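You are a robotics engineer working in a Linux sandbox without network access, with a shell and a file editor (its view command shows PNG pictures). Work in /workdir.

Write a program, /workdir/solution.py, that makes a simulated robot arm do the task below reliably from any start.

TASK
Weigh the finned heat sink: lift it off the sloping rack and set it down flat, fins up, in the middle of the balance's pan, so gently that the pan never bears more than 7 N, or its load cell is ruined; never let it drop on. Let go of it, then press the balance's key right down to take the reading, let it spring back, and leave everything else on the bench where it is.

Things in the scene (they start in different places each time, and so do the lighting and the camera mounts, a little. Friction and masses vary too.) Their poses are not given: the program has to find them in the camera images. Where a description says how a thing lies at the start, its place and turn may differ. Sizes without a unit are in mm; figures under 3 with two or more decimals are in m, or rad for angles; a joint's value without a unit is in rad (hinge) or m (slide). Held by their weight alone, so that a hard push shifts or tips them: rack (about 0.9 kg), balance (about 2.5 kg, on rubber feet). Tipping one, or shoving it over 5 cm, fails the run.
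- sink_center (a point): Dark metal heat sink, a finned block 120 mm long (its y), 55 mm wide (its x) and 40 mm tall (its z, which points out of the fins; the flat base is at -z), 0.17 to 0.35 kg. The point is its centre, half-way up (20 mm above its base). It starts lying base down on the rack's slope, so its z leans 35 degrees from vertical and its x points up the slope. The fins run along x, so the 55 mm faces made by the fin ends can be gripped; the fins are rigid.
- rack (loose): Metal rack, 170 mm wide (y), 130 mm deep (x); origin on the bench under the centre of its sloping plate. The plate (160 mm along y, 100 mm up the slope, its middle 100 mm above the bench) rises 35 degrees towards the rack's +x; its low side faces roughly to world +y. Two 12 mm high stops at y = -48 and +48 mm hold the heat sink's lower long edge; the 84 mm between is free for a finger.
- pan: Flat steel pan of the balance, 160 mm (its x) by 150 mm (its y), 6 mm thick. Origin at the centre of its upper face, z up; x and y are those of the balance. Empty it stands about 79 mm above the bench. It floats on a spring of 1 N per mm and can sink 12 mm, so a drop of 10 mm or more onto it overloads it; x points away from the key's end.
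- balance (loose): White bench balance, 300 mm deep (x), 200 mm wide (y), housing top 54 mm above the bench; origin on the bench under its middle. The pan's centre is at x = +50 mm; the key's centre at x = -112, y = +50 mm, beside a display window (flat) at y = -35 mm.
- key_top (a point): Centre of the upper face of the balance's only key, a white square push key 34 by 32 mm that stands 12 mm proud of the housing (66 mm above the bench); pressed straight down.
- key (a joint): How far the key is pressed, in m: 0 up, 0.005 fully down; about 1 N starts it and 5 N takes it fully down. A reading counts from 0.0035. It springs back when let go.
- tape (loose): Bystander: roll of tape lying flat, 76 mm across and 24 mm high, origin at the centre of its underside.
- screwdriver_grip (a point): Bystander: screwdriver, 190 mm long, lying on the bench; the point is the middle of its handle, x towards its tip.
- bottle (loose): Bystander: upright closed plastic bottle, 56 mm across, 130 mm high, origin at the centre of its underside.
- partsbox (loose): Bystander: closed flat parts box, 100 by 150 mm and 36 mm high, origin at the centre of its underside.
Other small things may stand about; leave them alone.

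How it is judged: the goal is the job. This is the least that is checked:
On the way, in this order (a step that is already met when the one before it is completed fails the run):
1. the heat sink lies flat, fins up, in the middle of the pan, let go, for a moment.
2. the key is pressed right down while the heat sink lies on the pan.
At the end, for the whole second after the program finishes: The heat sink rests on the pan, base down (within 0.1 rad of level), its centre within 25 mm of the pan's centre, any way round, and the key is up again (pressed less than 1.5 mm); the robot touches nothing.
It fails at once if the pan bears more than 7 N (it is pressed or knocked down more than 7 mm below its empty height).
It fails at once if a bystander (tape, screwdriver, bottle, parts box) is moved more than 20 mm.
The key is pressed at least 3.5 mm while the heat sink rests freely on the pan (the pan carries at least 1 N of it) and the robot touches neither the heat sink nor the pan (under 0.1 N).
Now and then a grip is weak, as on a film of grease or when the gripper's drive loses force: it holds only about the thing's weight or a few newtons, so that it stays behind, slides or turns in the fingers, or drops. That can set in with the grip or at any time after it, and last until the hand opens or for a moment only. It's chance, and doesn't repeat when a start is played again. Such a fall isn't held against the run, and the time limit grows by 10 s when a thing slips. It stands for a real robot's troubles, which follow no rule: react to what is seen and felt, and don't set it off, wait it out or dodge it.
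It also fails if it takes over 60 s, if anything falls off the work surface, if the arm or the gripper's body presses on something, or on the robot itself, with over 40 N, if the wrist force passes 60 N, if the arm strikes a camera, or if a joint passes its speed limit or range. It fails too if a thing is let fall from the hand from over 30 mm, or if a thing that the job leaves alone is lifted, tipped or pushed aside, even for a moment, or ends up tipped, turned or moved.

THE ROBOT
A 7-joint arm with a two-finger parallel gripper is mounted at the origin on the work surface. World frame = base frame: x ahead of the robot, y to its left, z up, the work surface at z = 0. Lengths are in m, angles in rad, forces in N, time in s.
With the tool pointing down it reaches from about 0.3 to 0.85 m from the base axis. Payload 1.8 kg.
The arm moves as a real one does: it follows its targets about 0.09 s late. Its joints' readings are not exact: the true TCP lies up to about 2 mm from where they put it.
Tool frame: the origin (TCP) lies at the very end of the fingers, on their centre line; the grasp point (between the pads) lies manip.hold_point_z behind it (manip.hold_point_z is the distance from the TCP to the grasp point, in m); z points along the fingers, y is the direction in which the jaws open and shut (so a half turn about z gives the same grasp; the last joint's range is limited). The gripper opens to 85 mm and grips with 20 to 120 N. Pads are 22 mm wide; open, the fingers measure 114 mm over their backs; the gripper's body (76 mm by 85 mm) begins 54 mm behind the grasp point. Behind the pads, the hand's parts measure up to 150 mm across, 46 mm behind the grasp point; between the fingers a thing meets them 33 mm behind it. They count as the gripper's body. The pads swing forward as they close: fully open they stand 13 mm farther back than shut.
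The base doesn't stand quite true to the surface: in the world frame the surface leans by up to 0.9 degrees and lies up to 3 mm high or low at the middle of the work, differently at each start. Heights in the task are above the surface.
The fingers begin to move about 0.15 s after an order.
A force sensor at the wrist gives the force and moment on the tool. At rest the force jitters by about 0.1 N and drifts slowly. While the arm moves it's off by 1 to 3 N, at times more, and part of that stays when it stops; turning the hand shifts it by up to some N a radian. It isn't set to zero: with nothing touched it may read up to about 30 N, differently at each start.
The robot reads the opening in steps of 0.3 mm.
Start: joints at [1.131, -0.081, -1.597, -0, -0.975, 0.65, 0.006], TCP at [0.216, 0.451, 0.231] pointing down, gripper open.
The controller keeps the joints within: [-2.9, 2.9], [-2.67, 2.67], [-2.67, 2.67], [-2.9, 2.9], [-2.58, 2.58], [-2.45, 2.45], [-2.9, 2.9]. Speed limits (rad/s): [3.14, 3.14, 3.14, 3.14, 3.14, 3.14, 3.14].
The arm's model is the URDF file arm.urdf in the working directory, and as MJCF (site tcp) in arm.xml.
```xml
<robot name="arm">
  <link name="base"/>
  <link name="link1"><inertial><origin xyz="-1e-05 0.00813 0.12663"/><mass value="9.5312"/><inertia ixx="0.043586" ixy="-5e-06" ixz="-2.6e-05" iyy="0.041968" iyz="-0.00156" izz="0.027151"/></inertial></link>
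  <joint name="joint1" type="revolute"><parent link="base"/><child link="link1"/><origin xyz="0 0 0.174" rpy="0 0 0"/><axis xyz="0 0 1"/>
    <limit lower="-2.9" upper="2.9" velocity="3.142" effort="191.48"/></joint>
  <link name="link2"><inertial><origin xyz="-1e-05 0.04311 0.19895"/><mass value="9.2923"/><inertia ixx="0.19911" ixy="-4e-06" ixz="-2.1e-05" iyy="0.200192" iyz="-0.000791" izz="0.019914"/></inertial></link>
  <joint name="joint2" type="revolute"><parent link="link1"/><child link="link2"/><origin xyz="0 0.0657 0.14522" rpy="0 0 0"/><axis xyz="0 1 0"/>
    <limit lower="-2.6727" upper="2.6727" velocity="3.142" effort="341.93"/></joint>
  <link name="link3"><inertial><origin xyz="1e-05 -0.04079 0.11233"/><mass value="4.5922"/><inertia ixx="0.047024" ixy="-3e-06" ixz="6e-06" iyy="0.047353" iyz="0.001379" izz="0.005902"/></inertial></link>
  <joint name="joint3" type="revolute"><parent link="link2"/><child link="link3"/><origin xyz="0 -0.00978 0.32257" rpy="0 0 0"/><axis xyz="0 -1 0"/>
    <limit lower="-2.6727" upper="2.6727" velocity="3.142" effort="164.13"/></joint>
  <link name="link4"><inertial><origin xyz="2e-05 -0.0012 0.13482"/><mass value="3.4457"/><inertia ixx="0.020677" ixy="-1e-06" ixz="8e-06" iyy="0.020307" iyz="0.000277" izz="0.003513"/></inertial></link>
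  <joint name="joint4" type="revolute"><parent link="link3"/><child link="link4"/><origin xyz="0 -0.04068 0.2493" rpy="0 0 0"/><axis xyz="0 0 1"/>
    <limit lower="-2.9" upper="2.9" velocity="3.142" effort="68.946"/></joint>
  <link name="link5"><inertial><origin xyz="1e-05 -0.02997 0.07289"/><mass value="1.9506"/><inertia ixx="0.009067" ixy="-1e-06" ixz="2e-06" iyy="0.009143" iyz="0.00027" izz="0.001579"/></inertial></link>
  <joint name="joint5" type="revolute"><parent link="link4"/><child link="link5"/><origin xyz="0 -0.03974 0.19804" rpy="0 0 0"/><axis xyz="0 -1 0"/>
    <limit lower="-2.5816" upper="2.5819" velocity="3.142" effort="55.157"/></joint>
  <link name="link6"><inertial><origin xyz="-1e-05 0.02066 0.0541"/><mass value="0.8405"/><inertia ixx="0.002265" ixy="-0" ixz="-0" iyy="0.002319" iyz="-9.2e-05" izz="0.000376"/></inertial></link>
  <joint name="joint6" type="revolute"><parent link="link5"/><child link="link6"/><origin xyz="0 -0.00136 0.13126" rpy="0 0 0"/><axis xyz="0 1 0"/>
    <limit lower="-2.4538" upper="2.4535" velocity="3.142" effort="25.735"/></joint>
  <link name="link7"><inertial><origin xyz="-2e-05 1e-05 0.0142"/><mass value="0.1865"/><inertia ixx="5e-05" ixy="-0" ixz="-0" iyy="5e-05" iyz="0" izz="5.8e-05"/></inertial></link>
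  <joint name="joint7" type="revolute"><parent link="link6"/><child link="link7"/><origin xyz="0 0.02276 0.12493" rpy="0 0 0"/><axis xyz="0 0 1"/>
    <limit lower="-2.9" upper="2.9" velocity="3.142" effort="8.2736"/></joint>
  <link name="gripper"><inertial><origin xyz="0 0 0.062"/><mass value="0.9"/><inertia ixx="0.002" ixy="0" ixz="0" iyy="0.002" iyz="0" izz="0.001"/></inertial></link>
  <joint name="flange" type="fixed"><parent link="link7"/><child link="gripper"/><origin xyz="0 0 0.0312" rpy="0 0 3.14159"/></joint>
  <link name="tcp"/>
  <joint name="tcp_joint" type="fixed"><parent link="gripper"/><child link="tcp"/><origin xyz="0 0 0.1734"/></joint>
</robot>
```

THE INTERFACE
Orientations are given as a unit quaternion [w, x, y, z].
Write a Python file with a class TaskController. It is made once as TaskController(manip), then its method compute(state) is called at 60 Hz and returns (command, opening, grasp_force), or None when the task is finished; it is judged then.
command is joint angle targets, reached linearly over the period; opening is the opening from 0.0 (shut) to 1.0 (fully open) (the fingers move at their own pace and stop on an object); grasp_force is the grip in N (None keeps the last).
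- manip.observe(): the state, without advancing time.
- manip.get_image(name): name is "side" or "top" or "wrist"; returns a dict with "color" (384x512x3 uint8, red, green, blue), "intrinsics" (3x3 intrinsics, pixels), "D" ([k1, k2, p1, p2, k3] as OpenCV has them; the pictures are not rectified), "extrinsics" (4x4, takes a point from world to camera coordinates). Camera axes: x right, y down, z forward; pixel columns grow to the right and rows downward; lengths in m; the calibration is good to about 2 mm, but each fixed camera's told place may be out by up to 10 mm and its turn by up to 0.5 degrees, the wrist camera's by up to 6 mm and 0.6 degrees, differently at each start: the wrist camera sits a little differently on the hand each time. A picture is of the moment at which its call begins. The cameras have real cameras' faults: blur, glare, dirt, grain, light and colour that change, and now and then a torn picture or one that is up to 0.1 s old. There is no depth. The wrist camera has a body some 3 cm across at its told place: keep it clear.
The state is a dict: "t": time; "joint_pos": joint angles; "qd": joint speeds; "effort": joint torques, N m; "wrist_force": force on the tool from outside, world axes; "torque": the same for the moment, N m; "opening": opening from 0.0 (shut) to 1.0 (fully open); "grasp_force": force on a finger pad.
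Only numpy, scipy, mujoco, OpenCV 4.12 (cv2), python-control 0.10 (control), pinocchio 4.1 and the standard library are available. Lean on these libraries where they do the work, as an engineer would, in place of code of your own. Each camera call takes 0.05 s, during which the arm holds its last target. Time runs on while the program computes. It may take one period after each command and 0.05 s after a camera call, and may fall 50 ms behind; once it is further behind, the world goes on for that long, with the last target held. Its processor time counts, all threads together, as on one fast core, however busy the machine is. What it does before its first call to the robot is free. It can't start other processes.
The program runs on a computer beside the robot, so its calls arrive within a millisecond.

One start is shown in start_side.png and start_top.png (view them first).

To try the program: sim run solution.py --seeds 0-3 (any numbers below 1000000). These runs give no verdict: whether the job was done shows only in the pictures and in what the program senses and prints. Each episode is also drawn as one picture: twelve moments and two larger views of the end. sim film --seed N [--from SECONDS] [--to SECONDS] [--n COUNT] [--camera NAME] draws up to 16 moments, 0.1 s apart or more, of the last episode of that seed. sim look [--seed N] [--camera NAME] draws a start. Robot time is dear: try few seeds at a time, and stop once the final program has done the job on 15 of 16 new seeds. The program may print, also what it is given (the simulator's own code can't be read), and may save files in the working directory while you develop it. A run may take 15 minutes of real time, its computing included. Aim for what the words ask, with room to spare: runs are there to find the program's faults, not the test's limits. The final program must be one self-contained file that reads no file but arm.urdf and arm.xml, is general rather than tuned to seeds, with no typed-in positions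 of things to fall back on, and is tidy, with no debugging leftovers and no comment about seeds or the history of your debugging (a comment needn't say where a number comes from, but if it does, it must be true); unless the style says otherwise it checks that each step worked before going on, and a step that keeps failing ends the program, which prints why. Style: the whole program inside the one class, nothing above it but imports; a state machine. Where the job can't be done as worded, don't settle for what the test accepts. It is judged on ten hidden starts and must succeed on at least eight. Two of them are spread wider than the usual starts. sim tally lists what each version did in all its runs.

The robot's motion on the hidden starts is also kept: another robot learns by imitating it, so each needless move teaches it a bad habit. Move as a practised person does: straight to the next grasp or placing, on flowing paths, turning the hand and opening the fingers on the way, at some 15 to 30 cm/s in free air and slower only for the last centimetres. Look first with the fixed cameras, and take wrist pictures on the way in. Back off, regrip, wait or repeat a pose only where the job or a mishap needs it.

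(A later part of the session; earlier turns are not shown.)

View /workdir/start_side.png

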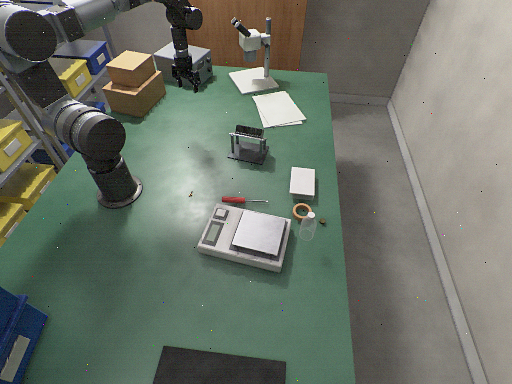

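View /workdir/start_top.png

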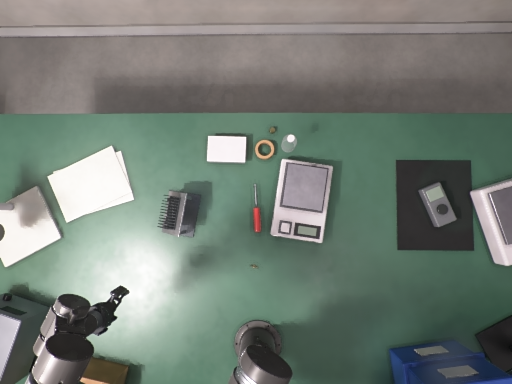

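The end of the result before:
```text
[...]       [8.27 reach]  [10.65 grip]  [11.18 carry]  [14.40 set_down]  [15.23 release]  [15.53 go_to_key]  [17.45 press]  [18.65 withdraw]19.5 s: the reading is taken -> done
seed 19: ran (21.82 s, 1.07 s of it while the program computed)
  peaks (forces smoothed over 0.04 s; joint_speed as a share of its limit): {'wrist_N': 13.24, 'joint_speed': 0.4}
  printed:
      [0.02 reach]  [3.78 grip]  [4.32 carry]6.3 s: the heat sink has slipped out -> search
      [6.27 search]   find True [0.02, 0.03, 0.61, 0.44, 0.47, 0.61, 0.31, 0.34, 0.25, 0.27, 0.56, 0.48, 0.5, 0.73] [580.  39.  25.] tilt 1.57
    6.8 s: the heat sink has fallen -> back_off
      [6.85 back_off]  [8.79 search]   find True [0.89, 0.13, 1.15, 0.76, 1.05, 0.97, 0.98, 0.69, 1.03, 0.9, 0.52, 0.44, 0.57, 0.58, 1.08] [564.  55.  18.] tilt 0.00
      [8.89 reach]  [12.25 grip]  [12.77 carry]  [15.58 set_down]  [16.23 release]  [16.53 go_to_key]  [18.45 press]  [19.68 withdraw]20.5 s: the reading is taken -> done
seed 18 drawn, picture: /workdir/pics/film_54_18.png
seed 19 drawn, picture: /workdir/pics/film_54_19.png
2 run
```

```bash
cd /workdir; sed -i '/self.debug = /d' solution.py; sed -n 1,560p solution.py
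```

```bash
cd /workdir; sed -n '560,$p' solution.py | head -c 29000
```

```text
from itertools import product

import cv2
import mujoco
import numpy as np
from scipy.interpolate import BSpline
from scipy.spatial.transform import Rotation


class TaskController:
    """Moves a heat sink from its rack to a balance's pan and presses the balance's key.

    Seeing: edge models of the rack, the sink, the balance and the fingers are fitted to the pictures.
    One Kalman filter holds their poses, the lean of the bench and the errors of the three cameras.

    Doing: a state machine. Each state is a generator that yields once per control period and
    returns the name of the next state.
    """

    DT = 1 / 60
    UP = np.array([0.0, 0.0, 1.0])
    MAX_ENTRIES = 8         # how often one state may be entered before the program gives up

    CRUISE = 0.28           # m/s in free air
    CREEP = 0.012           # m/s when feeling for the pan or the key
    ACCELERATION = 0.7      # m/s^2
    TURN_RATE = 1.3         # rad/s
    HOVER = 0.010           # height over the pan at which the creeping starts

    SINK_HALF = np.array([0.0275, 0.06, 0.02])
    PAN_CENTRE = np.array([0.05, 0, 0.079])
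    PAN_SAG = 0.0025        # under the sink's weight
    HOUSING_TOP = 0.054
    KEY_TOP = np.array([-0.112, 0.05, 0.066])
    GRIP_DEPTH = 0.013      # TCP below the sink's centre
    GRIP_FORCE = 45
    STRONG_GRIP = 120       # once the grip has been felt to weaken
    ROLL = 0.85             # rad; a uniform block on its side would tip over at 0.63
    WRIST_TO_TCP = 0.33
    STROKE = 0.085

    # Layout of the filter's state. SHOT is the camera pose error peculiar to the latest picture.
    BENCH = slice(0, 3)
    PLACE = {"rack": slice(3, 6), "balance": slice(6, 9)}
    SINK = slice(9, 15)
    CAMERA = {"top": slice(15, 21), "side": slice(21, 27), "wrist": slice(27, 33)}
    SHOT = slice(33, 39)
    THINGS = ("rack", "sink", "balance")

    # Uncertainties of the sink's pose, along and about its own axes.
    SEATED_SIGMA = (0.0005, 0.008, 0.0002, 0.002, 0.002, 0.005)
    HELD_SIGMA = (0.0003, 0.003, 0.002, 0.008, 0.003, 0.003)
    NEAR_SPREAD = (0.0005, 0.0015, 0.0015, 0.01, 0, 0)
    SLIP_SPREAD = (0, 0.006, 0.012, 0.2, 0, 0)
    FALLEN_SPREAD = (0.007, 0.007, 0.007, 0.12, 0.12, 0.12)

    # Least scores: of edges for a picture to be used; of edges and contrasts for a held sink to be made out,
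    # for a free one to be found, and for a free one to be looked for no further.
    SEEN, HELD, FOUND, SURE = 0.15, 0.5, 0.6, 0.72

    def __init__(self, manip):
        cv2.setNumThreads(1)
        self.manip = manip
        self.arm = mujoco.MjModel.from_xml_path("arm.xml")
        self.arm_data = mujoco.MjData(self.arm)
        self.lens_maps = {}
        self.random = np.random.default_rng(0)
        self.build_models()
        self.reset_estimate()
        self.states = {
            "survey": self.survey, "reach": self.reach, "grip": self.grip, "carry": self.carry,
            "set_down": self.set_down, "release": self.release, "go_to_key": self.go_to_key,
            "press": self.press, "withdraw": self.withdraw, "put_back": self.put_back,
            "roll": self.roll, "steady": self.steady, "search": self.search, "back_off": self.back_off,
        }
        self.entries = dict.fromkeys(self.states, 0)
        self.running = self.survey()
        self.sensed = self.q = self.mount = None
        self.q_step = np.zeros(7)
        self.opening, self.grip_force = 1.0, self.GRIP_FORCE
        self.forces = []
        self.width = self.picked_at = self.place_yaw = self.fell_at = self.rest = self.felt_width = None
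        self.views_tried = 0

    # ------------------------------------------------------------------ state machine

    def compute(self, state):
        self.sensed = state
        self.forces.append(np.array(state["wrist_force"]))
        if self.q is None:
            self.q = np.array(state["joint_pos"], float)
        before = self.q
        while True:
            try:
                next(self.running)
                self.q_step = self.q - before
                return self.q, self.opening, self.grip_force
            except StopIteration as end:
                name = end.value
            if name in self.states and self.entries[name] >= self.MAX_ENTRIES:
                name = self.report(f"the step '{name}' keeps failing", "failed")
            if name not in self.states:
                return None
            self.entries[name] += 1
            self.running = self.states[name]()

    def report(self, message, next_state):
        print(f"{self.sensed['t']:.1f} s: {message} -> {next_state}")
        return next_state

    def survey(self):
        """Find the balance and the rack with the fixed cameras, and the wrist camera's error from the fingers."""
        yield
        wrist, top, side = self.snap("wrist"), self.snap("top"), self.snap("side")
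        self.reset_estimate()
        if self.locate(top, side, ("balance",), np.radians(np.arange(-60, 61, 7.5))) < 0.3:
            return self.report("the balance is not to be seen", "survey")
        if self.locate(top, side, ("rack", "sink"), np.radians(np.arange(-180, 1, 9))) < 0.21:
            return self.report("the rack with the heat sink is not to be seen", "survey")
        self.refine(top, [("rack", "sink"), ("balance",)], 3)
        self.refine(side, [("rack", "sink"), ("balance",)], 8)
        self.refine(wrist, [("left_pad",), ("right_pad",)], 20)
        return "reach"

    def reach(self):
        """Bring the open fingers round the sink, correcting the aim with a wrist picture on the way in."""
        self.opening, self.grip_force = 1.0, self.GRIP_FORCE
        self.note_rest()
        start = self.tool_pose(self.q)
        grasp = self.choose_grasp(start)
        goal = self.body_pose("sink") @ grasp
        end, back = goal[:3, 3], -goal[:3, 2]
        away = start[:3, 3] - end
        aside = np.linalg.norm(away - (away @ back) * back)
        via = []
        if aside > 0.008 or away @ back > 0.06:
            stand_off = np.clip(max(0.8 * away @ back, aside), 0.065, 0.15)
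            via = [self.within_reach(end + distance * back, back) for distance in np.linspace(stand_off, 0.04, 3)]
        if away @ back < 0.05 and aside > 0.008:
            via.insert(0, start[:3, 3] - 0.05 * start[:3, 2])
        group = ("rack", "sink") if self.support == "rack" else ("sink",)
        scores = []

        def look():
            if max(scores, default=0) < 0.3:
                scores.append(self.refine(self.snap("wrist"), [group], 20 if self.support == "rack" else 8))
            return len(scores) > 1 and max(scores) < self.SEEN and "the heat sink is not where it was expected"

        looks = [(-0.07, 0.11, look), (-0.045, 0.11, look)] if via else []
        trouble = yield from self.glide(via, lambda: self.body_pose("sink") @ grasp, turn=(0, -0.1), looks=looks,
                                        guard=lambda: self.bumped(10))
        return self.report(trouble, "back_off") if trouble else "grip"

    def grip(self):
        """Close the fingers, the last millimetres slowly, and check that they stop at the sink's width."""
        self.width = self.width_as_it_lies()
        self.opening = (self.width + 0.009) / self.STROKE
        firm, gaps = (self.width - 0.015) / self.STROKE, []
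        for _ in range(90):
            rate = 0.14 if self.gap() < self.width + 0.0005 else 0.035
            self.opening = max(firm, self.opening - rate * self.DT / self.STROKE)
            yield
            gaps.append(self.gap())
            if len(gaps) > 20 and gaps[-5] - gaps[-1] < 0.0002 and self.sensed["grasp_force"] > 1:
                break
        self.opening = firm
        if abs(self.gap() - self.width) > 0.004:
            self.felt_width = next((width for width in 2 * self.SINK_HALF if abs(self.gap() - width) < 0.003), None)
            return self.report(f"the fingers stopped {1000 * self.gap():.0f} mm apart", "back_off")
        self.picked_at, self.views_tried, self.felt_width = self.tool_pose(self.q), 0, None
        # The pads centre the sink and square the gripped faces to themselves.
        tool, shot = self.tool_pose(self.sensed["joint_pos"]), self.snap("wrist")
        held = np.linalg.inv(tool) @ self.body_pose("sink")
        gripped = 2 if self.attitude() == "side" else 0
        held[:3, :3] = Rotation.align_vectors([(0, np.sign(held[1, gripped]), 0), held[:3, 1]], np.eye(3)[[gripped, 1]],
                                              weights=(np.inf, 1))[0].as_matrix()
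        held[1, 3] = 0
        self.note_rest()
        if self.attitude() == "side":
            self.seat_sink("bench", np.linalg.inv(self.body_pose("bench")) @ tool @ held, self.FALLEN_SPREAD)
            self.find_base_side(shot)
            return self.report("the heat sink lies on its side", "roll")
        self.seat_sink("hand", held, self.HELD_SIGMA)
        score, move = self.fit_sink([shot], (0, 0.002, 0.003, 0.008, 0, 0), 1000)
        if score > self.HELD:
            self.move_sink(move, self.HELD_SIGMA)
        return "carry"

    def carry(self):
        """Lift the sink clear, level it on the way and slow down just above the pan, watching the grip."""
        start = self.tool_pose(self.q)
        sink = self.body_pose("sink", tool=start)
        self.place_yaw = np.arctan2(-sink[0, 1], sink[1, 1]) - self.x[self.PLACE["balance"]][2]
        end = self.place_pose(self.HOVER)[:3, 3]
        lifting = self.near_pick(0.005)
        lifted = start[:3, 3] + 0.03 * lifting * sink[:3, 2]
        height = max(lifted[2], end[2] + 0.078)
        over_start, over_end = np.r_[lifted[:2], height], np.r_[end[:2], height]
        span = np.linalg.norm(over_end - over_start)
        way = (over_end - over_start) / max(span, 0.12)
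        via = [lifted, over_start, over_start + 0.05 * way, over_end - 0.05 * way, over_end, end + 0.03 * self.UP]
        if span < 0.08:
            via = [lifted, np.r_[end[:2], max(lifted[2], (lifted[2] + end[2]) / 2)]]

        def look():
            shot = self.snap("wrist")
            if self.entries["steady"] < 3 and self.has_shifted(shot):
                return "the heat sink has shifted in the fingers"
            self.move_sink(np.zeros(6), self.HELD_SIGMA)
            self.refine(shot, [("sink",), ("balance",)], 6)
            return None

        def guard():
            if self.sensed["grasp_force"] < 0.7 * self.GRIP_FORCE:
                self.grip_force = self.STRONG_GRIP
                if lifting and self.near_pick(0.02):
                    return "the grip is weak"
            over_pan = np.linalg.norm(self.tool_pose(self.q)[:3, 3] - end) < 0.02
            return self.dropped() or (over_pan and self.force(3)[2] - self.unloaded() > 3 and "the pan is met early")

        looks = [(0.025, 0.11, look)] * lifting + [(-0.06, 0.1, look), (-0.015, 0.1, look)]
        trouble = yield from self.glide(via, lambda: self.place_pose(self.HOVER), turn=(0.03 * lifting, 0.21),
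                                        looks=looks, guard=guard, end_speed=self.CREEP)
        if not trouble:
            return "set_down"
        remedies = {"the grip is weak": "put_back", "the pan is met early": "set_down"}
        return self.report(trouble, "search" if self.dropped() else remedies.get(trouble, "steady"))

    def set_down(self):
        """Creep down until the pan carries about the sink's weight, and check that it still does at rest."""
        target, touch_height = self.tool_pose(self.q), self.place_pose(0)[2, 3]
        while target[2, 3] > touch_height - 0.03:
            if self.dropped():
                return self.report(self.dropped(), "search")
            unloaded = self.unloaded()
            early = self.tool_pose(self.sensed["joint_pos"])[2, 3] > touch_height + 0.004
            if self.force(4)[2] - unloaded > (2.0 if early else 1.2):
                yield from self.hold(0.14)
                if self.force(4)[2] - unloaded > 1.2:
                    return "release"
            target[2, 3] -= self.CREEP * self.DT
            self.command(target)
            yield
        return self.report("the pan was not felt", "steady")

    def release(self):
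        """Open the fingers and check that they have let go."""
        sink = self.body_pose("sink", tool=self.tool_pose(self.sensed["joint_pos"]))
        centre = self.apply(np.linalg.inv(self.body_pose("balance")), sink[:3, 3])
        centre[2] = self.PAN_CENTRE[2] - self.PAN_SAG + self.SINK_HALF[2]
        self.seat_sink("balance", self.pose(centre, self.place_yaw * self.UP), (0.003, 0.003, 0.002, 0.005, 0.005, 0.02))
        self.note_rest()
        opened = yield from self.open_fingers(0.072)
        return "go_to_key" if opened else self.report("the fingers do not open", "release")

    def go_to_key(self):
        """Rise off the sink, check that it lies well on the pan, and shut the fingers on the way to the key."""
        start = self.tool_pose(self.q)
        end = self.key_pose(start)[:3, 3]
        height = max(start[2, 3], self.apply(self.body_pose("balance"), self.PAN_CENTRE)[2] + 0.07)
        rise = height - start[2, 3]
        over_start, over_end = np.r_[start[:2, 3], height], np.r_[end[:2], height]
        via = [(start[:3, 3] + over_start) / 2, over_start, (over_start + over_end) / 2, over_end, end + 0.025 * self.UP]

        def look():
            for _ in range(2):
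                shot = self.snap("wrist")
                self.refine(shot, [("sink",), ("balance",)], 10)
                if self.fit_sink([shot], self.NEAR_SPREAD, 300)[0] > self.FOUND and self.well_placed():
                    return None
            return "the heat sink does not lie well on the pan"

        def shut():
            self.opening = 0.0

        looks = [(0.02, 0.1, look)] * bool(rise > 0.03) + [(rise, self.CRUISE, shut)]
        trouble = yield from self.glide(via, lambda: self.key_pose(start), turn=(0.03, -0.05), looks=looks,
                                        guard=lambda: self.bumped(10), end_speed=self.CREEP)
        return self.report(trouble, "back_off") if trouble else "press"

    def press(self):
        """Press until the key is on its stop, and check that it gave way like a key."""
        target, free = self.tool_pose(self.q), self.force(20)[2]
        lowest, first_touch = target[2, 3] - 0.024, target[2, 3]
        while target[2, 3] > lowest and self.force(3)[2] - free < 6.5:
            if self.force(3)[2] - free < 1.8:
                first_touch = self.tool_pose(self.sensed["joint_pos"])[2, 3]
            target[2, 3] -= self.CREEP * self.DT
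            self.command(target)
            yield
        yield from self.hold(0.2)
        travel = first_touch - self.tool_pose(self.sensed["joint_pos"])[2, 3]
        if self.force(5)[2] - free < 6 or travel < 0.002:
            return self.report("the key did not go right down", "back_off")
        return "withdraw"

    def withdraw(self):
        """Rise off the key so that it springs back, and check that the load on the fingers has gone."""
        goal = self.pose(0.04 * self.UP) @ self.tool_pose(self.q)
        yield from self.glide([], lambda: goal)
        yield from self.hold(0.05)
        if self.sensed["grasp_force"] > 3:
            return self.report("the fingers still touch something", "withdraw")
        return self.report("the reading is taken", "done")

    def put_back(self):
        """Lower a badly held sink on to the place it came from, to take it afresh."""
        yield from self.hold(0.1)
        before = self.force(5)[2]
        yield from self.glide([], lambda: self.picked_at, top_speed=0.025,
                              guard=lambda: self.dropped() or self.force(3)[2] - before > 4.5)
        return "search"

    def roll(self):
        """Tip a sink that lies on its side past its balancing point, so that it settles on its base when let go."""
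        yield from self.hold(0.1)
        start, sink = self.tool_pose(self.q), self.body_pose("sink")
        centre, fins = sink[:3, 3], np.r_[sink[:2, 2], 0] / np.linalg.norm(sink[:2, 2])
        edge = centre - self.SINK_HALF[2] * fins - self.SINK_HALF[0] * self.UP

        def rolled(angle, shift, turn):
            tipped = self.pose(edge + 0.002 * self.UP, angle * np.cross(fins, self.UP)) @ self.pose(-edge)
            return self.pose(centre + shift * fins, turn * self.UP) @ self.pose(-centre) @ tipped

        def merit(choice):
            tool = rolled(self.ROLL, *choice) @ start
            wrist = np.linalg.norm(tool[:2, 3] - self.WRIST_TO_TCP * tool[:2, 2])
            room = min(self.clearance(tool, True), wrist - 0.38, 0.85 - wrist, 0.008)
            return room - 0.01 * choice[0] - 0.001 * abs(choice[1])

        choice = max(product((0, 0.03, 0.06), (0, -0.5, 0.5, -1, 1)), key=merit)
        goal = rolled(self.ROLL, *choice) @ start
        trouble = yield from self.glide([pose[:3, 3] + 0.025 * self.UP for pose in (start, goal)], lambda: goal,
                                        top_speed=0.08, guard=lambda: self.dropped() or self.bumped(10))
        if trouble:
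            return self.report(trouble, "back_off")
        landed = np.linalg.inv(self.body_pose("bench")) @ rolled(np.pi / 2, *choice) @ sink
        self.seat_sink("bench", landed, self.FALLEN_SPREAD)
        self.note_rest()
        return "back_off"

    def steady(self):
        """Hold still and measure how the sink now lies in the fingers."""
        yield from self.hold(0.15)
        if self.dropped():
            return self.report(self.dropped(), "search")
        score, move = self.fit_sink([self.snap("wrist")], self.SLIP_SPREAD, 12000)
        if score < self.HELD and self.entries["steady"] < 3:
            return self.report("the heat sink cannot be made out in the fingers", "steady")
        self.move_sink(move, self.HELD_SIGMA)
        poorly_held = move[2] < -0.006 or abs(move[3]) > 0.2
        return "put_back" if poorly_held and self.near_pick(0.06) else "carry"

    def search(self):
        """Open the hand and find where the sink has come to rest."""
        if self.support == "hand":
            self.fell_at = self.tool_pose(self.sensed["joint_pos"])[:3, 3]
        yield from self.open_fingers(0.084)
        yield from self.hold(0.1)
        if not self.find_sink([self.snap("wrist"), self.snap("side")]):
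            return self.report("the heat sink is not to be seen", "back_off" if self.views_tried < 3 else "failed")
        sink, tool = self.body_pose("sink")[:3, 3], self.tool_pose(self.q)[:3, 3]
        if self.support != "rack" and not self.views_tried and np.linalg.norm((sink - tool)[:2]) > 0.03:
            self.note_rest()
            return self.report("the heat sink has fallen", "back_off")
        if self.attitude() == "fins":
            return self.report("the heat sink lies on its fins, and I cannot turn it over",
                               "back_off" if self.views_tried < 2 else "failed")
        return "go_to_key" if self.well_placed() else "reach"

    def back_off(self):
        """Take the hand to a view from above the sink; if that has been tried, view from another angle."""
        start = self.tool_pose(self.q)
        if self.gap() > 0.01:
            yield from self.open_fingers(0.075)
        yaw = np.arctan2(start[1, 0], start[0, 0])
        if self.views_tried:
            yaw += 0.7 * np.sign(self.q[6])
        goal = self.pose(np.r_[self.fell_at[:2], 0.22], yaw * self.UP) @ self.pose(rotvec=(np.pi, 0, 0))
        self.views_tried += 1
        yield from self.glide([start[:3, 3] - d * start[:3, 2] for d in (0.04, 0.08) if start[2, 3] < 0.16], lambda: goal,
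                              turn=(0.04, 0))
        return "search"

    # ------------------------------------------------------------------ goals and guards

    def gap(self):
        return self.STROKE * self.sensed["opening"]

    def force(self, periods):
        return np.mean(self.forces[-periods:], axis=0)

    def unloaded(self):
        """The vertical wrist force a moment ago, as the zero for feeling a contact."""
        return np.median(self.forces[-50:-9], axis=0)[2]

    def bumped(self, limit):
        change = self.force(3) - np.median(self.forces[-30:], axis=0)
        return np.linalg.norm(change) > limit and "the hand has bumped into something"

    def dropped(self):
        return self.gap() < self.width - 0.006 and "the heat sink has slipped out"

    def near_pick(self, distance):
        return bool(np.linalg.norm(self.tool_pose(self.q)[:3, 3] - self.picked_at[:3, 3]) < distance)

    def well_placed(self):
        sink = np.linalg.inv(self.body_pose("balance")) @ self.body_pose("sink")
        return self.support == "balance" and sink[2, 2] > 0.996 and np.linalg.norm((sink[:3, 3] - self.PAN_CENTRE)[:2]) < 0.016

    def attitude(self):
        """What the sink lies on, or would if set down: its "base", its "side" or its "fins"."""
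        upward = 1 if self.support == "hand" else self.body_pose("sink")[2, 2]
        return "base" if upward > 0.6 else "side" if upward > -0.6 else "fins"

    def width_as_it_lies(self):
        return 2 * self.SINK_HALF[2 if self.attitude() == "side" else 0]

    def hand_balls(self, with_sink=False):
        """Centres, in the tool frame, and radii of balls that cover the open hand and its camera."""
        balls = [((0, side * y, z), radius) for side in (-1, 1) for y, z, radius in ((48, -22, 9), (57, -70, 18), (40, -100, 20))]
        balls += [((0, 0, z), 45) for z in (-115, -160, -210)] + [(1000 * self.mount[:3, 3], 22)]
        balls += [((x, 0, 5), 30) for x in (-40, 0, 40) if with_sink]
        return [np.array(column) / 1000 for column in zip(*balls)]

    def clearance(self, tool, with_sink=False):
        """How far the hand stays from the rack and the balance."""
        centres, radii = self.hand_balls(with_sink)
        gaps = []
        for name in self.PLACE:
            for T, half in self.solids[name]:
                local = self.apply(np.linalg.inv(self.body_pose(name) @ T) @ tool, centres)
                gaps.append(np.linalg.norm(np.maximum(np.abs(local) - half, 0), axis=1) - radii)
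        return np.min(gaps)

    def choose_grasp(self, tool):
        """The tool's pose in the sink's frame.

        On the rack it is square across the fin ends and a little uphill, so as not to press on the stops.
        A fallen sink is gripped less deep if it leans, and aslant or off centre if the hand needs the room.
        """
        sink = self.body_pose("sink")
        along = sink[:3, 1] @ tool[:3, 0]
        flip = np.sign(along if self.picked_at is not None and abs(along) > 0.8 else sink[:2, 1] @ sink[:2, 3])
        axis = 0 if self.attitude() == "side" else 2
        down = -np.sign(sink[2, axis]) * np.eye(3)[axis]
        square = np.eye(4)
        square[:3, :3] = np.column_stack([(0, flip, 0), np.cross(down, (0, flip, 0)), down])
        if self.support == "rack":
            return self.pose((0.001, 0, -self.GRIP_DEPTH)) @ square
        depth = -0.01 if self.attitude() == "side" else max(self.GRIP_DEPTH - 0.002 - 0.025 * abs(sink[2, 0]), 0)

        def option(offset, slant):
            return square @ self.pose((offset, 0, depth - 0.008 * abs(slant)), (0, slant, 0))

        def merit(choice):
            return min(self.clearance(sink @ option(*choice)), 0.006) - 0.05 * abs(choice[0]) - 0.002 * abs(choice[1])

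        return option(*max(product((0, -0.015, 0.015, -0.03, 0.03), (0, -0.25, 0.25, -0.5, 0.5)), key=merit))

    def within_reach(self, point, back):
        """A TCP position drawn in as far as needed to keep the arm from stretching straight."""
        shoulder_to_wrist = point + self.WRIST_TO_TCP * back - (0, 0, 0.319)
        return point - shoulder_to_wrist * max(0, 1 - 0.875 / np.linalg.norm(shoulder_to_wrist))

    def place_pose(self, height):
        """The tool pose that holds the sink level, its base at the given height over the pan's centre."""
        centre = self.PAN_CENTRE + (self.SINK_HALF[2] + height) * self.UP
        held = self.body_pose("sink", tool=np.eye(4))
        return self.body_pose("balance") @ self.pose(centre, self.place_yaw * self.UP) @ np.linalg.inv(held)

    def key_pose(self, tool):
        """The tool upright just above the key, turned as the given pose is."""
        yaw = np.arctan2(tool[1, 0], tool[0, 0])
        above = self.apply(self.body_pose("balance"), self.KEY_TOP + 0.007 * self.UP)
        return self.pose(above, yaw * self.UP) @ self.pose(rotvec=(np.pi, 0, 0))

    # ------------------------------------------------------------------ motion

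    @staticmethod
    def pose(position=(0, 0, 0), rotvec=(0, 0, 0)):
        T = np.eye(4)
        T[:3, :3] = cv2.Rodrigues(np.array(rotvec, float))[0]
        T[:3, 3] = position
        return T

    @staticmethod
    def apply(T, points):
        return points @ T[:3, :3].T + T[:3, 3]

    @staticmethod
    def difference(A, B):
        """The shift and the rotation vector that take pose B to pose A."""
        quat, turn = np.zeros(4), np.zeros(3)
        mujoco.mju_mat2Quat(quat, (A[:3, :3] @ B[:3, :3].T).ravel())
        mujoco.mju_quat2Vel(turn, quat, 1)
        return np.r_[A[:3, 3] - B[:3, 3], turn]

    def displaced(self, T, change):
        moved = self.pose(rotvec=change[3:]) @ T
        moved[:3, 3] = T[:3, 3] + change[:3]
        return moved

    def tool_pose(self, q):
        self.arm_data.qpos[:] = q
        mujoco.mj_kinematics(self.arm, self.arm_data)
        T = np.eye(4)
        T[:3, :3] = self.arm_data.site_xmat[0].reshape(3, 3)
        T[:3, 3] = self.arm_data.site_xpos[0]
        return T

    def command(self, target):
        """Step the joint targets to a tool pose; the spare freedom bends joint 5 in step with the elbow."""
        q, J = self.q.copy(), np.zeros((6, 7))
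        pull = min(0.2, 50 * np.linalg.norm(self.difference(target, self.tool_pose(q))[:3]))
        for i in range(3):
            error = self.difference(target, self.tool_pose(q))
            mujoco.mj_comPos(self.arm, self.arm_data)
            mujoco.mj_jacSite(self.arm, self.arm_data, J[:3], J[3:], 0)
            bias = pull * (i == 0) * (0.6 * q[2] - q[4]) * np.eye(7)[4]
            q += bias + J.T @ np.linalg.solve(J @ J.T + 1e-4 * np.eye(6), error - J @ bias)
        step = q - self.q
        step /= max(1, np.abs(step).max() / (2.2 * self.DT))
        self.q = np.clip(self.q + step, self.arm.jnt_range[:, 0] + 0.03, self.arm.jnt_range[:, 1] - 0.03)

    def hold(self, seconds):
        for _ in range(round(seconds / self.DT)):
            yield

    def open_fingers(self, gap):
        """Returns whether the fingers opened as far as the gap."""
        self.opening = 1.0
        for _ in range(75):
            if self.gap() > gap:
                return True
            yield
        return False

    def brake(self):
        step = self.q_step
        travel = np.linalg.norm(self.difference(self.tool_pose(self.q + step), self.tool_pose(self.q))[:3])
        for share in np.linspace(1, 0, 3 + round(travel / self.DT ** 2 / (2.5 * self.ACCELERATION)))[1:]:
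            self.q = self.q + share * step
            yield

    def plan(self, points, angle, turn, slow_spots, top_speed, end_speed):
        """Per period along a B-spline over the points: position, share of the turn, and distance covered.

        Places along the path are distances from its start, or from its end if negative.
        """
        degree = min(3, len(points) - 1)
        knots = np.r_[np.zeros(degree), np.linspace(0, 1, len(points) - degree + 1), np.ones(degree)]
        curve = BSpline(knots, np.array(points), degree)(np.linspace(0, 1, 400))
        along = np.r_[0, np.cumsum(np.linalg.norm(np.diff(curve, axis=0), axis=1) + 1e-7)]
        length = along[-1]
        s, ds = np.linspace(0, length, 300, retstep=True)
        curve = np.column_stack([np.interp(s, along, c) for c in curve.T])
        first = min(turn[0], 0.3 * length)
        last = min(turn[1], 0.75 * length) if turn[1] > 0 else max(length + turn[1], 0.6 * length)
        share = 0.5 - 0.5 * np.cos(np.pi * np.clip((s - first) / (last - first), 0, 1))
```

```text
        share = 0.5 - 0.5 * np.cos(np.pi * np.clip((s - first) / (last - first), 0, 1))
        bend = np.linalg.norm(np.gradient(np.gradient(curve, ds, axis=0), ds, axis=0), axis=1)
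        speed = np.minimum(top_speed, np.sqrt(1.5 * self.ACCELERATION / (bend + 1e-6)))
        speed[s < last] = np.minimum(speed[s < last], self.TURN_RATE / (angle * np.gradient(share, ds).max() + 1e-6))
        speed = np.minimum(speed, max(end_speed, 0.025) + 3 * (length - s))
        for place, limit in slow_spots:
            near = s < place if place >= 0 else s > length + place - 0.015
            speed[near] = np.minimum(speed[near], limit)
        speed[0], speed[-1] = 0, end_speed
        speed = np.sqrt((speed ** 2 + 2 * self.ACCELERATION * np.abs(s[:, None] - s)).min(axis=1))
        times = np.r_[0, np.cumsum(2 * ds / (speed[1:] + speed[:-1]))]
        ticks = np.arange(-5, times[-1] / self.DT + (1 if end_speed else 6)) * self.DT
        covered = np.convolve(np.interp(ticks, times, s), np.ones(6) / 6, "valid")[1:]
        return np.column_stack([np.interp(covered, s, c) for c in curve.T]), np.interp(covered, s, share), covered

    def glide(self, via, goal, turn=(0, 0), looks=(), guard=None, top_speed=CRUISE, end_speed=0.0):
        """Flow past the via points to goal(), which may be revised on the way.

        Each look is (place, speed limit there, action). Returns None on arrival, or the complaint of
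        the guard or of an action after braking.
        """
        start, planned = self.tool_pose(self.q), goal()
        rotation = self.difference(planned, start)[3:]
        path, shares, covered = self.plan([start[:3, 3], *via, planned[:3, 3]], np.linalg.norm(rotation), turn,
                                          [look[:2] for look in looks], top_speed, end_speed)
        due = sorted(((place if place >= 0 else covered[-1] + place, action) for place, _, action in looks), key=lambda d: d[0])
        wanted, eased, correction = np.zeros((3, 6))
        i = 0
        while i < len(path) or np.abs(wanted - correction)[:3].max() > 0.0007:
            k = min(i, len(path) - 1)
            complaint = guard and guard()
            if not complaint and due and covered[k] >= due[0][0]:
                complaint = due.pop(0)[1]()
                wanted = self.difference(goal(), planned)
            if complaint:
                yield from self.brake()
                return complaint
            eased += 0.2 * (wanted * shares[k] - eased)
            correction += 0.2 * (eased - correction)
            nominal = self.displaced(start, np.r_[path[k] - start[:3, 3], shares[k] * rotation])
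            self.command(self.displaced(nominal, correction))
            i += 1
            yield

    # ------------------------------------------------------------------ models

    def box(self, centre, size, frame=np.eye(4)):
        """A box given in mm, as its pose and half sizes in m."""
        return frame @ self.pose(np.array(centre) / 1000), np.array(size) / 2000

    def outline(self, box, spacing, top_only=False, axes=(0, 1, 2), contrast=0):
        """Samples of a box's edges, as rows of point, direction and contrast (+1 lighter inside, -1 darker, 0 either)."""
        T, half = box
        rows = []
        for axis in axes:
            if half[axis] < 0.003 or (top_only and axis == 2):
                continue
            b, c = [i for i in range(3) if i != axis]
            count = max(2, round(2000 * half[axis] / spacing))
            for side_b in (-1, 1):
                for side_c in (1,) if top_only else (-1, 1):
                    points = np.zeros((count, 3))
                    points[:, axis] = 0.92 * half[axis] * ((2 * np.arange(count) + 1) / count - 1)
                    points[:, b], points[:, c] = side_b * half[b], side_c * half[c]
                    direction = T[:3, axis] * side_b * (1 if axis == 0 else -1)
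                    rows.append(np.c_[self.apply(T, points), np.tile(np.r_[direction, contrast], (count, 1))])
        return np.vstack(rows)

    def pad_outline(self, side):
        """Samples of the outline of a fully open finger's tip as the wrist camera sees it."""
        inner, outer, tip = 42.8 * side, 49.5 * side, -13.5
        corners = np.array([(9.8, outer, tip - 14), (9.8, outer, tip), (9.8, inner, tip), (-10.5, inner, tip),
                            (-10.5, inner, tip - 20)]) / 1000
        return np.array([np.r_[a + share * (b - a), side * (a - b) / np.linalg.norm(b - a), -1]
                         for a, b in zip(corners, corners[1:]) for share in np.linspace(0.2, 0.8, 8)])

    def build_models(self):
        """Shapes in each thing's own frame: the task's sizes, and details measured in wrist pictures."""
        box, outline = self.box, self.outline
        slope = self.pose((0, 0, 0.1), (0, -np.radians(35), 0))
        self.rack_seat = slope @ self.pose((-0.0025, 0, 0.02))
        foot = box((0, 0, 3), (130, 170, 6))
        plate = box((0, 0, -2.5), (100, 160, 5), slope)
        block = box((0, 0, 0), 2000 * self.SINK_HALF)
        base = box((0, 0, -16), (55, 120, 8))
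        fins = [box((0, y, 4), (55, 2.5, 32)) for y in np.linspace(-58.75, 58.75, 12)]
        housing = box((0, 0, 30), (300, 200, 48))
        pan = box((50, 0, 76), (160, 150, 6))
        key = box((-112, 50, 60), (34, 32, 12))
        markings = [(box((50, 0, 55), (170, 160, 0)), 24, -1), (box((-112, 50, 55), (48, 46, 0)), 12, -1),
                    (box((-112, -35, 55), (50, 100, 0)), 12, -1), (box((-112, -35, 55), (32, 72, 0)), 12, 1)]
        self.solids = {"rack": [foot, plate], "sink": [block], "fins": [base, box((0, 0, 0), (30, 120, 40))],
                       "balance": [housing, pan, key]}
        self.edges = {
            "rack": np.vstack([outline(foot, 14, True), outline(plate, 10, True)]),
            "sink": outline(block, 9),
            "fins": np.vstack([outline(base, 8, axes=(0, 1)), *(outline(fin, 14, True) for fin in (fins[0], fins[-1])),
                               *(outline((T, half * (0.7, 1, 1)), 10, True, contrast=1) for T, half in fins[1:-1]),
                               *(outline(fin, 12, axes=(2,)) for fin in (fins[0], fins[-1]))]),
            "balance": np.vstack([outline(housing, 22), outline(pan, 18, True), outline(key, 10, True, contrast=1),
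                                  *(outline(shape, spacing, True, contrast=sign) for shape, spacing, sign in markings)]),
            "left_pad": self.pad_outline(-1),
            "right_pad": self.pad_outline(1),
        }
        self.fin_end_edges = {side: np.array([(side * half[0], T[1, 3] + y * half[1], z, 0, 0, 1, 0) for T, half in fins[1:-1]
                                              for y in (-1, 1) for z in (-0.006, 0.004, 0.014)]) for side in (-1, 1)}

        def stripes(spots):
            """Pairs of points, on a fin and in the gap beside it, at each (x, z)."""
            return np.array([[(x, T[1, 3], z), (x, T[1, 3] + y, z)] for T, _ in fins[1:-1] for x, z in spots for y in (-0.0035, 0.0035)])

        # Per striped face: its normal, pairs that show stripes, and pairs on the base's rim that show none.
        self.striped_faces = [(self.UP, stripes([(x, 0.02) for x in (-0.015, 0, 0.015)]), stripes([]).reshape(0, 2, 3))]
        self.striped_faces += [(np.array([side, 0, 0]), stripes([(0.0275 * side, z) for z in (-0.008, 0.004, 0.017)]),
                                stripes([(0.0275 * side, -0.016)])) for side in (-1, 1)]

    def hand_solids(self, gap):
        """Boxes, in the tool frame, for the parts of the hand that block the wrist camera's view."""
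        parts = [self.box((0, 0, -104), (40, 200, 40))]
        for side in (-1, 1):
            parts.append(self.box((0, side * (500 * gap + 6), -30), (25, 14, 48)))
            parts.append(self.box((0, side * (500 * gap + 27), -72), (30, 70, 44)))
        return parts

    # ------------------------------------------------------------------ estimate

    def reset_estimate(self):
        self.x = np.zeros(self.SHOT.stop)
        sigma = np.full(len(self.x), 1e-4)
        sigma[self.BENCH] = 0.002, 0.007, 0.007
        for place in self.PLACE.values():
            sigma[place] = 0.05, 0.05, 0.2
        for name, camera in self.CAMERA.items():
            sigma[camera] = np.repeat((0.003, 0.005) if name == "wrist" else (0.005, 0.004), 3)
        self.P = np.diag(sigma ** 2)
        self.seat_sink("rack", self.rack_seat, self.SEATED_SIGMA)

    def seat_sink(self, support, seat, sigma):
        """From now on reckon the sink's pose from the given seat on the support, with that uncertainty."""
        self.support, self.seat = support, seat
        self.x[self.SINK], self.P[self.SINK], self.P[:, self.SINK] = 0, 0, 0
        self.P[self.SINK, self.SINK] = np.diag(np.square(sigma))

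    def note_rest(self):
        """Remember where the sink is resting, as the first place to look should it go missing."""
        self.rest = self.support, np.linalg.inv(self.body_pose(self.support)) @ self.body_pose("sink")
        self.fell_at = self.body_pose("sink")[:3, 3]

    def body_pose(self, name, x=None, tool=None):
        x = self.x if x is None else x
        if name == "bench":
            height, roll, pitch = x[self.BENCH]
            return self.pose((0, 0, height + 0.55 * pitch), (roll, pitch, 0))
        if name == "sink":
            offset = x[self.SINK]
            return self.body_pose(self.support, x, tool) @ self.seat @ self.pose(offset[:3], offset[3:])
        if name in self.PLACE:
            px, py, yaw = x[self.PLACE[name]]
            return self.body_pose("bench", x) @ self.pose((px, py, 0), (0, 0, yaw))
        return tool

    def view_of(self, shot, name, x=None):
        """A body's pose in the frame of the camera that took the shot."""
        x = self.x if x is None else x
        error = x[self.CAMERA[shot["name"]]]
        if (self.support if name == "sink" else name) in ("bench", *self.PLACE):
            error = error + x[self.SHOT]
        return np.linalg.inv(shot["camera"] @ self.pose(error[:3], error[3:])) @ self.body_pose(name, x, shot["tool"])

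    # ------------------------------------------------------------------ pictures

    def snap(self, name):
        state = self.manip.observe()
        return self.develop(name, self.manip.get_image(name), state)

    def develop(self, name, raw, state):
        """A shot: the rectified picture, its edge field, and where the camera was and how fast it moved."""
        K = np.array(raw["intrinsics"], float)
        if name not in self.lens_maps:
            size = raw["color"].shape[1::-1]
            self.lens_maps[name] = cv2.initUndistortRectifyMap(K, np.array(raw["D"], float), None, K, size, cv2.CV_16SC2)
        image = cv2.remap(raw["color"], *self.lens_maps[name], cv2.INTER_LINEAR, borderMode=cv2.BORDER_REPLICATE)
        image = cv2.GaussianBlur(image.astype(np.float32), (5, 5), 1.0 if name == "wrist" else 0.6)
        tool, camera = self.tool_pose(state["joint_pos"]), np.linalg.inv(raw["extrinsics"])
        drift, hand = np.zeros(6), []
        if name == "wrist":
            if self.mount is None:
                self.mount = np.linalg.inv(tool) @ camera
            hand = self.hand_solids(self.STROKE * state["opening"])
            later = self.tool_pose(state["joint_pos"] + 0.01 * state["qd"])
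            drift = self.difference(np.linalg.inv(tool @ self.mount) @ later @ self.mount, np.eye(4)) / 0.01
            tool = camera @ np.linalg.inv(self.mount)
        tone = cv2.log(image[..., 1] + 15)
        return {"name": name, "image": image, "tone": tone, "field": self.edge_field(image), "K": K, "camera": camera,
                "tool": tool, "drift": drift, "hand": hand}

    @staticmethod
    def edge_field(image):
        """Per pixel, the edge direction as a doubled angle, weighted by strength against the local contrast."""
        gx, gy = cv2.Sobel(image, -1, 1, 0, scale=1 / 8), cv2.Sobel(image, -1, 0, 1, scale=1 / 8)
        xx, yy, xy = (cv2.transform(a, np.full((1, 3), 1 / 3)) for a in (gx * gx, gy * gy, gx * gy))
        energy = xx + yy
        scale = 1 / (energy + cv2.blur(energy, (15, 15)) + 4 * np.median(energy[::8, ::8]) + 0.5)
        return cv2.GaussianBlur(cv2.merge([(xx - yy) * scale, 2 * xy * scale]), (5, 5), 0.8)

    def project(self, shot, view, points):
        points = self.apply(view, points) @ shot["K"].T
        return points[:, :2] / np.maximum(points[:, 2:], 0.02)

    def pixels(self, shot, view, edges):
        """Where edge samples fall in the picture, and their directions there."""
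        uv = self.project(shot, view, edges[:, :3])
        along = self.project(shot, view, edges[:, :3] + 0.001 * edges[:, 3:6]) - uv
        return uv, along / (np.linalg.norm(along, axis=1, keepdims=True) + 1e-9)

    def unhidden(self, shot, name, points, x, others):
        """Which of a body's points are inside the picture and not behind the other bodies or the hand."""
        view = self.view_of(shot, name, x)
        uv, points = self.project(shot, view, points), self.apply(view, points)
        seen = (points[:, 2] > 0.03) & (uv > 6).all(1) & (uv < np.array(shot["tone"].shape[::-1]) - 6).all(1)
        for other in (*others, "hand"):
            view = self.view_of(shot, other, x)
            for T, half in shot["hand"] if other == "hand" else self.solids[self.shape(shot, other) if other == name else other]:
                T, half = view @ T, half[:, None] - 0.0004
                eye, rays = -T[:3, :3].T @ T[:3, 3:], T[:3, :3].T @ points.T + 1e-12
                a, b = (-half - eye) / rays, (half - eye) / rays
                enter, leave = np.minimum(a, b).max(0), np.maximum(a, b).min(0)
                seen &= (enter >= leave) | (enter >= 1) | (leave <= 0)
        return seen

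    def shape(self, shot, name):
        """The model to use for a body: only the wrist camera resolves the sink's fins."""
        return "fins" if name == "sink" and shot["name"] == "wrist" and self.attitude() != "fins" else name

    @staticmethod
    def facing(view, normal):
        """The cosine between a body's normal and its line of sight to the camera."""
        return -view[:3, 3] @ view[:3, :3] @ normal / np.linalg.norm(view[:3, 3])

    def visible_edges(self, shot, name, x=None, others=THINGS):
        edges = self.edges[self.shape(shot, name)]
        if self.shape(shot, name) == "fins":
            sideways = self.facing(self.view_of(shot, name, x), (1, 0, 0))
            if abs(sideways) > 0.4:
                edges = np.vstack([edges, self.fin_end_edges[np.sign(sideways)]])
        return edges[self.unhidden(shot, name, edges[:, :3], x, others)] if name in self.solids else edges

    @staticmethod
    def edge_scores(field, u, v, along):
        """For each row of pixel positions, how well the picture's edges there run in the given directions."""
        samples = cv2.remap(field, u.astype(np.float32, copy=False), v.astype(np.float32, copy=False), cv2.INTER_NEAREST)
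        wanted = np.c_[along[:, 1] ** 2 - along[:, 0] ** 2, -2 * along[:, 0] * along[:, 1]].astype(np.float32)
        return np.einsum("ij,j->i", samples.reshape(len(u), -1), wanted.ravel()) / len(along)

    def best_shift(self, shot, bodies, reach, x):
        """The shift in pixels that best lays the bodies' edge samples on the picture, and its score."""
        uv, along = map(np.vstack, zip(*(self.pixels(shot, self.view_of(shot, name, x), e) for name, e in bodies.items())))
        if len(uv) < 12:
            return np.zeros(2), 0.0
        steps = np.arange(-reach, reach + 1, 1 if reach <= 10 else 2, dtype=np.float32)
        shifts, uv = np.stack(np.meshgrid(steps, steps), -1).reshape(-1, 2), uv.astype(np.float32)
        scores = self.edge_scores(shot["field"], uv[:, 0] + shifts[:, :1], uv[:, 1] + shifts[:, 1:], along)
        best = np.argmax(scores * (1 - 0.1 * (shifts ** 2).sum(1) / reach ** 2))
        return shifts[best], scores[best]

    def sweep(self, shot, names, x, offsets):
        """The edge score of the bodies for each offset by which they might be moved over the bench."""
        points, along = [], []
        for name in names:
            view, edges = self.view_of(shot, name, x), self.visible_edges(shot, name, x, names)
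            edges = edges[::max(1, len(edges) * len(names) // 70)]
            points.append(self.apply(view, edges[:, :3]))
            along.append(self.pixels(shot, view, edges)[1])
        u, v, w = (shot["K"] @ np.vstack(points).T).astype(np.float32)
        du, dv, dw = (shot["K"] @ self.view_of(shot, "bench")[:3, :2] @ offsets.T).astype(np.float32)[..., None]
        depth = w + dw
        return self.edge_scores(shot["field"], (u + du) / depth, (v + dv) / depth, np.vstack(along))

    def locate(self, top, side, names, yaws):
        """Search the arm's reach for a thing in the top view, and let the side view help choose; returns the score."""
        place = self.PLACE[names[0]]
        trials = np.tile(self.x, (len(yaws), 1))
        trials[:, place] = [(0.55, 0, yaw) for yaw in yaws]
        spots = np.mgrid[0.28:0.82:0.009, -0.54:0.54:0.009].reshape(2, -1).T
        spots = spots[np.linalg.norm(spots, axis=1) < 0.85]
        if "rack" in names:
            spots = spots[np.linalg.norm(spots - self.x[self.PLACE["balance"]][:2], axis=1) > 0.15]
        table = np.array([self.sweep(top, names, x, spots - x[place][:2]) for x in trials])
        ranked = []
        for _ in range(6):
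            i, j = np.unravel_index(np.argmax(table), table.shape)
            table[max(0, i - 1):i + 2, np.linalg.norm(spots - spots[j], axis=1) < 0.02] = -1
            x = trials[i].copy()
            x[place][:2] = spots[j]
            seen = [{name: self.visible_edges(shot, name, x, names) for name in names} for shot in (top, side)]
            for turn in (-0.05, 0, 0.05):
                x[place][2] = yaws[i] + turn
                ranked.append(((self.best_shift(top, seen[0], 2, x)[1] + self.best_shift(side, seen[1], 7, x)[1]) / 2, x.copy()))
        score, self.x = max(ranked, key=lambda entry: entry[0])
        return score

    @staticmethod
    def match_edges(shot, uv, along, contrast, reach):
        """Across each edge sample, the offset to the likeliest edge in the picture, with the normal and a weight."""
        normal = np.c_[-along[:, 1], along[:, 0]]
        steps = np.arange(-reach - 1, reach + 1.1, 0.5)
        line = uv[:, None] + steps[:, None] * normal[:, None]
        profile = sum(cv2.remap(shot["image"], (line + k * along[:, None]).astype(np.float32), None, cv2.INTER_LINEAR,
                                borderMode=cv2.BORDER_REPLICATE) for k in (-1, 1)) / 2
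        slope = profile[:, 2:] - profile[:, :-2]
        strength = np.sqrt(np.einsum("ijk,ijk->ij", slope, slope))
        middle = strength[:, 1:-1]
        peak = (middle >= strength[:, :-2]) & (middle > strength[:, 2:]) & (slope[:, 1:-1, 1] * contrast[:, None] >= 0)
        merit = peak * np.sqrt(middle) * np.exp(-(steps[2:-2] / reach) ** 2)
        rows, best = np.arange(len(uv)), merit.argmax(1)
        a, b, c = (strength[rows, best + k] for k in range(3))
        offset = steps[best + 2] + 0.25 * np.clip((c - a) / np.maximum(2 * b - a - c, 1e-6), -1, 1)
        return offset, normal, (merit[rows, best] > 0) * b ** 2 / (b ** 2 + 50)

    def pixel_jacobian(self, shot, name, edges, x):
        base = self.project(shot, self.view_of(shot, name, x), edges[:, :3])
        J = np.zeros((len(edges), 2, len(x)))
        carrier = self.support if name == "sink" else name
        columns = [self.CAMERA[shot["name"]]] + [self.SINK] * (name == "sink")
        if carrier in ("bench", *self.PLACE):
            columns += [self.BENCH, self.PLACE.get(carrier, slice(0, 0))]
        for i in np.r_[tuple(columns)]:
            nudged = x.copy()
            nudged[i] += 1e-5
            J[..., i] = (self.project(shot, self.view_of(shot, name, nudged), edges[:, :3]) - base) / 1e-5
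        if carrier in ("bench", *self.PLACE):
            J[..., self.SHOT] = J[..., self.CAMERA[shot["name"]]]
        return J

    def refine(self, shot, groups, reach):
        """Iterated Kalman update from the edges of groups of bodies, each sought within reach pixels.

        Returns the edge score of the first group; a picture with a poor score leaves the estimate as it was.
        """
        x0, P0 = self.x.copy(), self.P.copy()
        x0[self.SHOT], P0[self.SHOT], P0[:, self.SHOT] = -0.01 * shot["drift"], 0, 0
        jitter = np.repeat((0.0005, 0.001) if shot["name"] == "wrist" else (1e-4, 1e-4), 3)
        P0[self.SHOT, self.SHOT] = np.diag(jitter ** 2) + 0.04 ** 2 * np.outer(shot["drift"], shot["drift"])
        prior, x = np.linalg.inv(P0), x0
        bodies = []
        for names in groups:
            seen = {name: self.visible_edges(shot, name, x) for name in names}
            shift, _ = self.best_shift(shot, seen, reach, x)
            bodies += [(name, e, shift, self.pixel_jacobian(shot, name, e, x)) for name, e in seen.items() if len(e) >= 12]
        if not any(body[0] in groups[0] for body in bodies):
            return 0.0
        for k, width in enumerate((5, 4, 3, 2.5) if shot["name"] == "wrist" else (3, 2.5, 2, 2)):
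            rows = []
            for name, edges, shift, J in bodies:
                uv, along = self.pixels(shot, self.view_of(shot, name, x), edges)
                shift = shift * (k == 0)
                offset, normal, weight = self.match_edges(shot, uv + shift, along, edges[:, 6], width)
                rows.append((np.einsum("ij,ijk->ik", normal, J), offset + normal @ shift, offset, weight))
            H, error, residual, weight = map(np.concatenate, zip(*rows))
            for _ in range(3):
                trust = weight / (1 + (residual / (0.3 * width)) ** 2) / 2.0 ** 2
                information = prior + np.einsum("ij,ik->jk", H * trust[:, None], H)
                step = np.linalg.solve(information, H.T @ (trust * error) + prior @ (x0 - x))
                residual = error - H @ step
            x = x + step
        score = self.best_shift(shot, {name: edges for name, edges, *_ in bodies if name in groups[0]}, 1, x)[1]
        if score > self.SEEN:
            self.x, self.P = x, np.linalg.inv(information)
            self.x[self.SHOT] = 0
        return score

    # ------------------------------------------------------------------ a sink that has moved

    def sink_scorer(self, shot, rough=False):
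        """A function that scores moves of the sink (shift and rotation vector in its own frame) against a shot.

        The score adds the edges' fit and the contrast of point pairs: the fin tops are lighter than the
        gaps, and a free sink is darker than its surroundings. The rough score uses only the latter.
        """
        view, held = self.view_of(shot, "sink"), self.support == "hand"
        edges = self.edges["sink"][:0] if rough else self.visible_edges(shot, "sink")
        along = self.pixels(shot, view, edges)[1]
        contrasts = [] if held else [(self.rim_pairs(), 0.35, 0.5)]
        if shot["name"] == "wrist" and not rough:
            facing = [(self.facing(view, normal), *pairs) for normal, *pairs in self.striped_faces]
            facing = [face for face in facing if face[0] > 0.3]
            for amount, striped, plain in facing:
                weight = 0.5 * amount / sum(face[0] for face in facing)
                contrasts += [(pairs[self.unhidden(shot, "sink", pairs[:, 0], self.x, ())], 0.08, share * weight)
                              for pairs, share in ((striped, 1), (plain, -0.5))]
        tone = shot["tone"] if held else self.without_hand(shot)
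        to_pixels = shot["K"] @ view[:3]

        def score(moves):
            matrices = np.concatenate([to_pixels[:, :3] @ Rotation.from_rotvec(moves[:, 3:]).as_matrix(),
                                       self.apply(to_pixels, moves[:, :3])[..., None]], axis=2).astype(np.float32)

            def project(points):
                points = np.c_[points, np.ones(len(points))].T.astype(np.float32)
                u, v, w = (cv2.gemm(np.ascontiguousarray(matrices[:, i]), points, 1, None, 0) for i in range(3))
                return u / w, v / w

            total = np.zeros(len(moves))
            if len(edges) > 12:
                total += self.edge_scores(shot["field"], *project(edges[:, :3]), along)
            for pairs, scale, weight in contrasts:
                if len(pairs) > 8:
                    light, dark = (cv2.remap(tone, *project(pairs[:, k]), cv2.INTER_NEAREST, borderValue=np.nan) for k in (0, 1))
                    total += weight * np.nansum(np.tanh((light - dark) / scale), axis=1) / len(pairs)
            return total
        return score

    def rim_pairs(self):
        """Pairs of points just outside and just inside the outline of the sink as it lies."""
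        across = np.eye(3)[2 if self.attitude() == "side" else 0]
        length, half = np.eye(3)[1], across @ self.SINK_HALF
        rim = [(side * half * across + y * length, side * across) for side in (-1, 1) for y in np.linspace(-0.05, 0.05, 9)]
        rim += [(x * half * across + side * 0.06 * length, side * length) for side in (-1, 1) for x in np.linspace(-0.6, 0.6, 5)]
        return np.array([(point + 0.018 * out, point - 0.009 * out) for point, out in rim])

    def without_hand(self, shot):
        """The shot's tones, blanked where the hand is."""
        tone, view = shot["tone"].copy(), self.view_of(shot, "hand")
        corners = np.array(list(product((-1, 1), repeat=3)))
        for T, half in shot["hand"]:
            uv = self.project(shot, view @ T, corners * (half + 0.002))
            cv2.fillConvexPoly(tone, cv2.convexHull(uv.astype(np.int32)), np.nan)
        return tone

    def fit_sink(self, shots, spread, count):
        """Annealed random search for the sink within the spread of its present pose: the score and the move."""
        weights = [2.0 if shot["name"] == "wrist" else 1.0 for shot in shots]
        scorers = [self.sink_scorer(shot) for shot in shots]
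        spread, moves = np.array(spread, float), np.zeros((1, 6))
        for stage, scale in enumerate((1, 0.3, 0.12, 0.05, 0.02)):
            parents = moves[self.random.integers(len(moves), size=count // 4 if stage else count)]
            fresh = parents + scale * spread * self.random.standard_normal(parents.shape)
            moves = np.vstack([moves, np.clip(fresh, -2.5 * spread, 2.5 * spread)])
            scores = np.average([scorer(moves) for scorer in scorers], axis=0, weights=weights)
            scores -= 0.005 * ((moves / (spread + 1e-9)) ** 2).sum(axis=1)
            order = np.argsort(-scores)[:max(3, count // 100 >> stage)]
            moves, best = moves[order], scores[order[0]]
        return best, moves[0]

    def move_sink(self, move, sigma):
        seat = self.seat @ self.pose(*np.split(self.x[self.SINK], 2)) @ self.pose(*np.split(move, 2))
        self.seat_sink(self.support, seat, sigma)

    def has_shifted(self, shot):
        """Whether the held sink fits the picture badly where it was, or clearly better elsewhere."""
        near, creep = self.fit_sink([shot], self.NEAR_SPREAD, 300)
        far, move = self.fit_sink([shot], self.SLIP_SPREAD, 2000)
        return near < self.HELD or (far > near + 0.07 and (abs(move[2]) > 0.004 or abs(move[3]) > 0.1))

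    def find_base_side(self, shot):
        """Of a sink on its side, turn the pose over if need be so that the base is at the rim without stripes."""
        top = np.sign(self.body_pose("sink")[2, 0]) * self.SINK_HALF[0]

        def stripiness(z):
            line = np.array([(top, y, z) for y in np.arange(-0.056, 0.056, 0.001)])
            uv = self.project(shot, self.view_of(shot, "sink"), line[self.unhidden(shot, "sink", line, self.x, ())])
            tones = shot["tone"][uv[:, 1].astype(int), uv[:, 0].astype(int)]
            return np.abs(tones[4:] - tones[:-4]).sum() / max(len(tones), 1)

        if stripiness(-0.016) > stripiness(0.016):
            self.move_sink(np.r_[0, 0, 0, 0, np.pi, 0], self.FALLEN_SPREAD)

    def resting_places(self, shots):
        """The likeliest poses of the sink, any way up, around the place of its fall, as (support, seat)."""
        bench_to = {name: np.linalg.inv(self.body_pose(name)) @ self.body_pose("bench") for name in ("bench", *self.PLACE)}
        spots = np.mgrid[-0.2:0.2:0.008, -0.2:0.2:0.008, 0:1].reshape(3, -1).T + np.r_[self.fell_at[:2], 0]
        spots = spots[(np.abs(self.apply(bench_to["rack"], spots)[:, :2]) > (0.065, 0.085)).any(axis=1)]
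        beside_balance = (np.abs(self.apply(bench_to["balance"], spots)[:, :2]) - (0.15, 0.1)).max(axis=1)
        spots = spots[(beside_balance < 0) | (beside_balance > 0.018)]
        on_balance = self.apply(bench_to["balance"], spots)[:, :2]
        spots[:, 2] = self.SINK_HALF[2]
        spots[(np.abs(on_balance) < (0.15, 0.1)).all(axis=1), 2] += self.HOUSING_TOP
```

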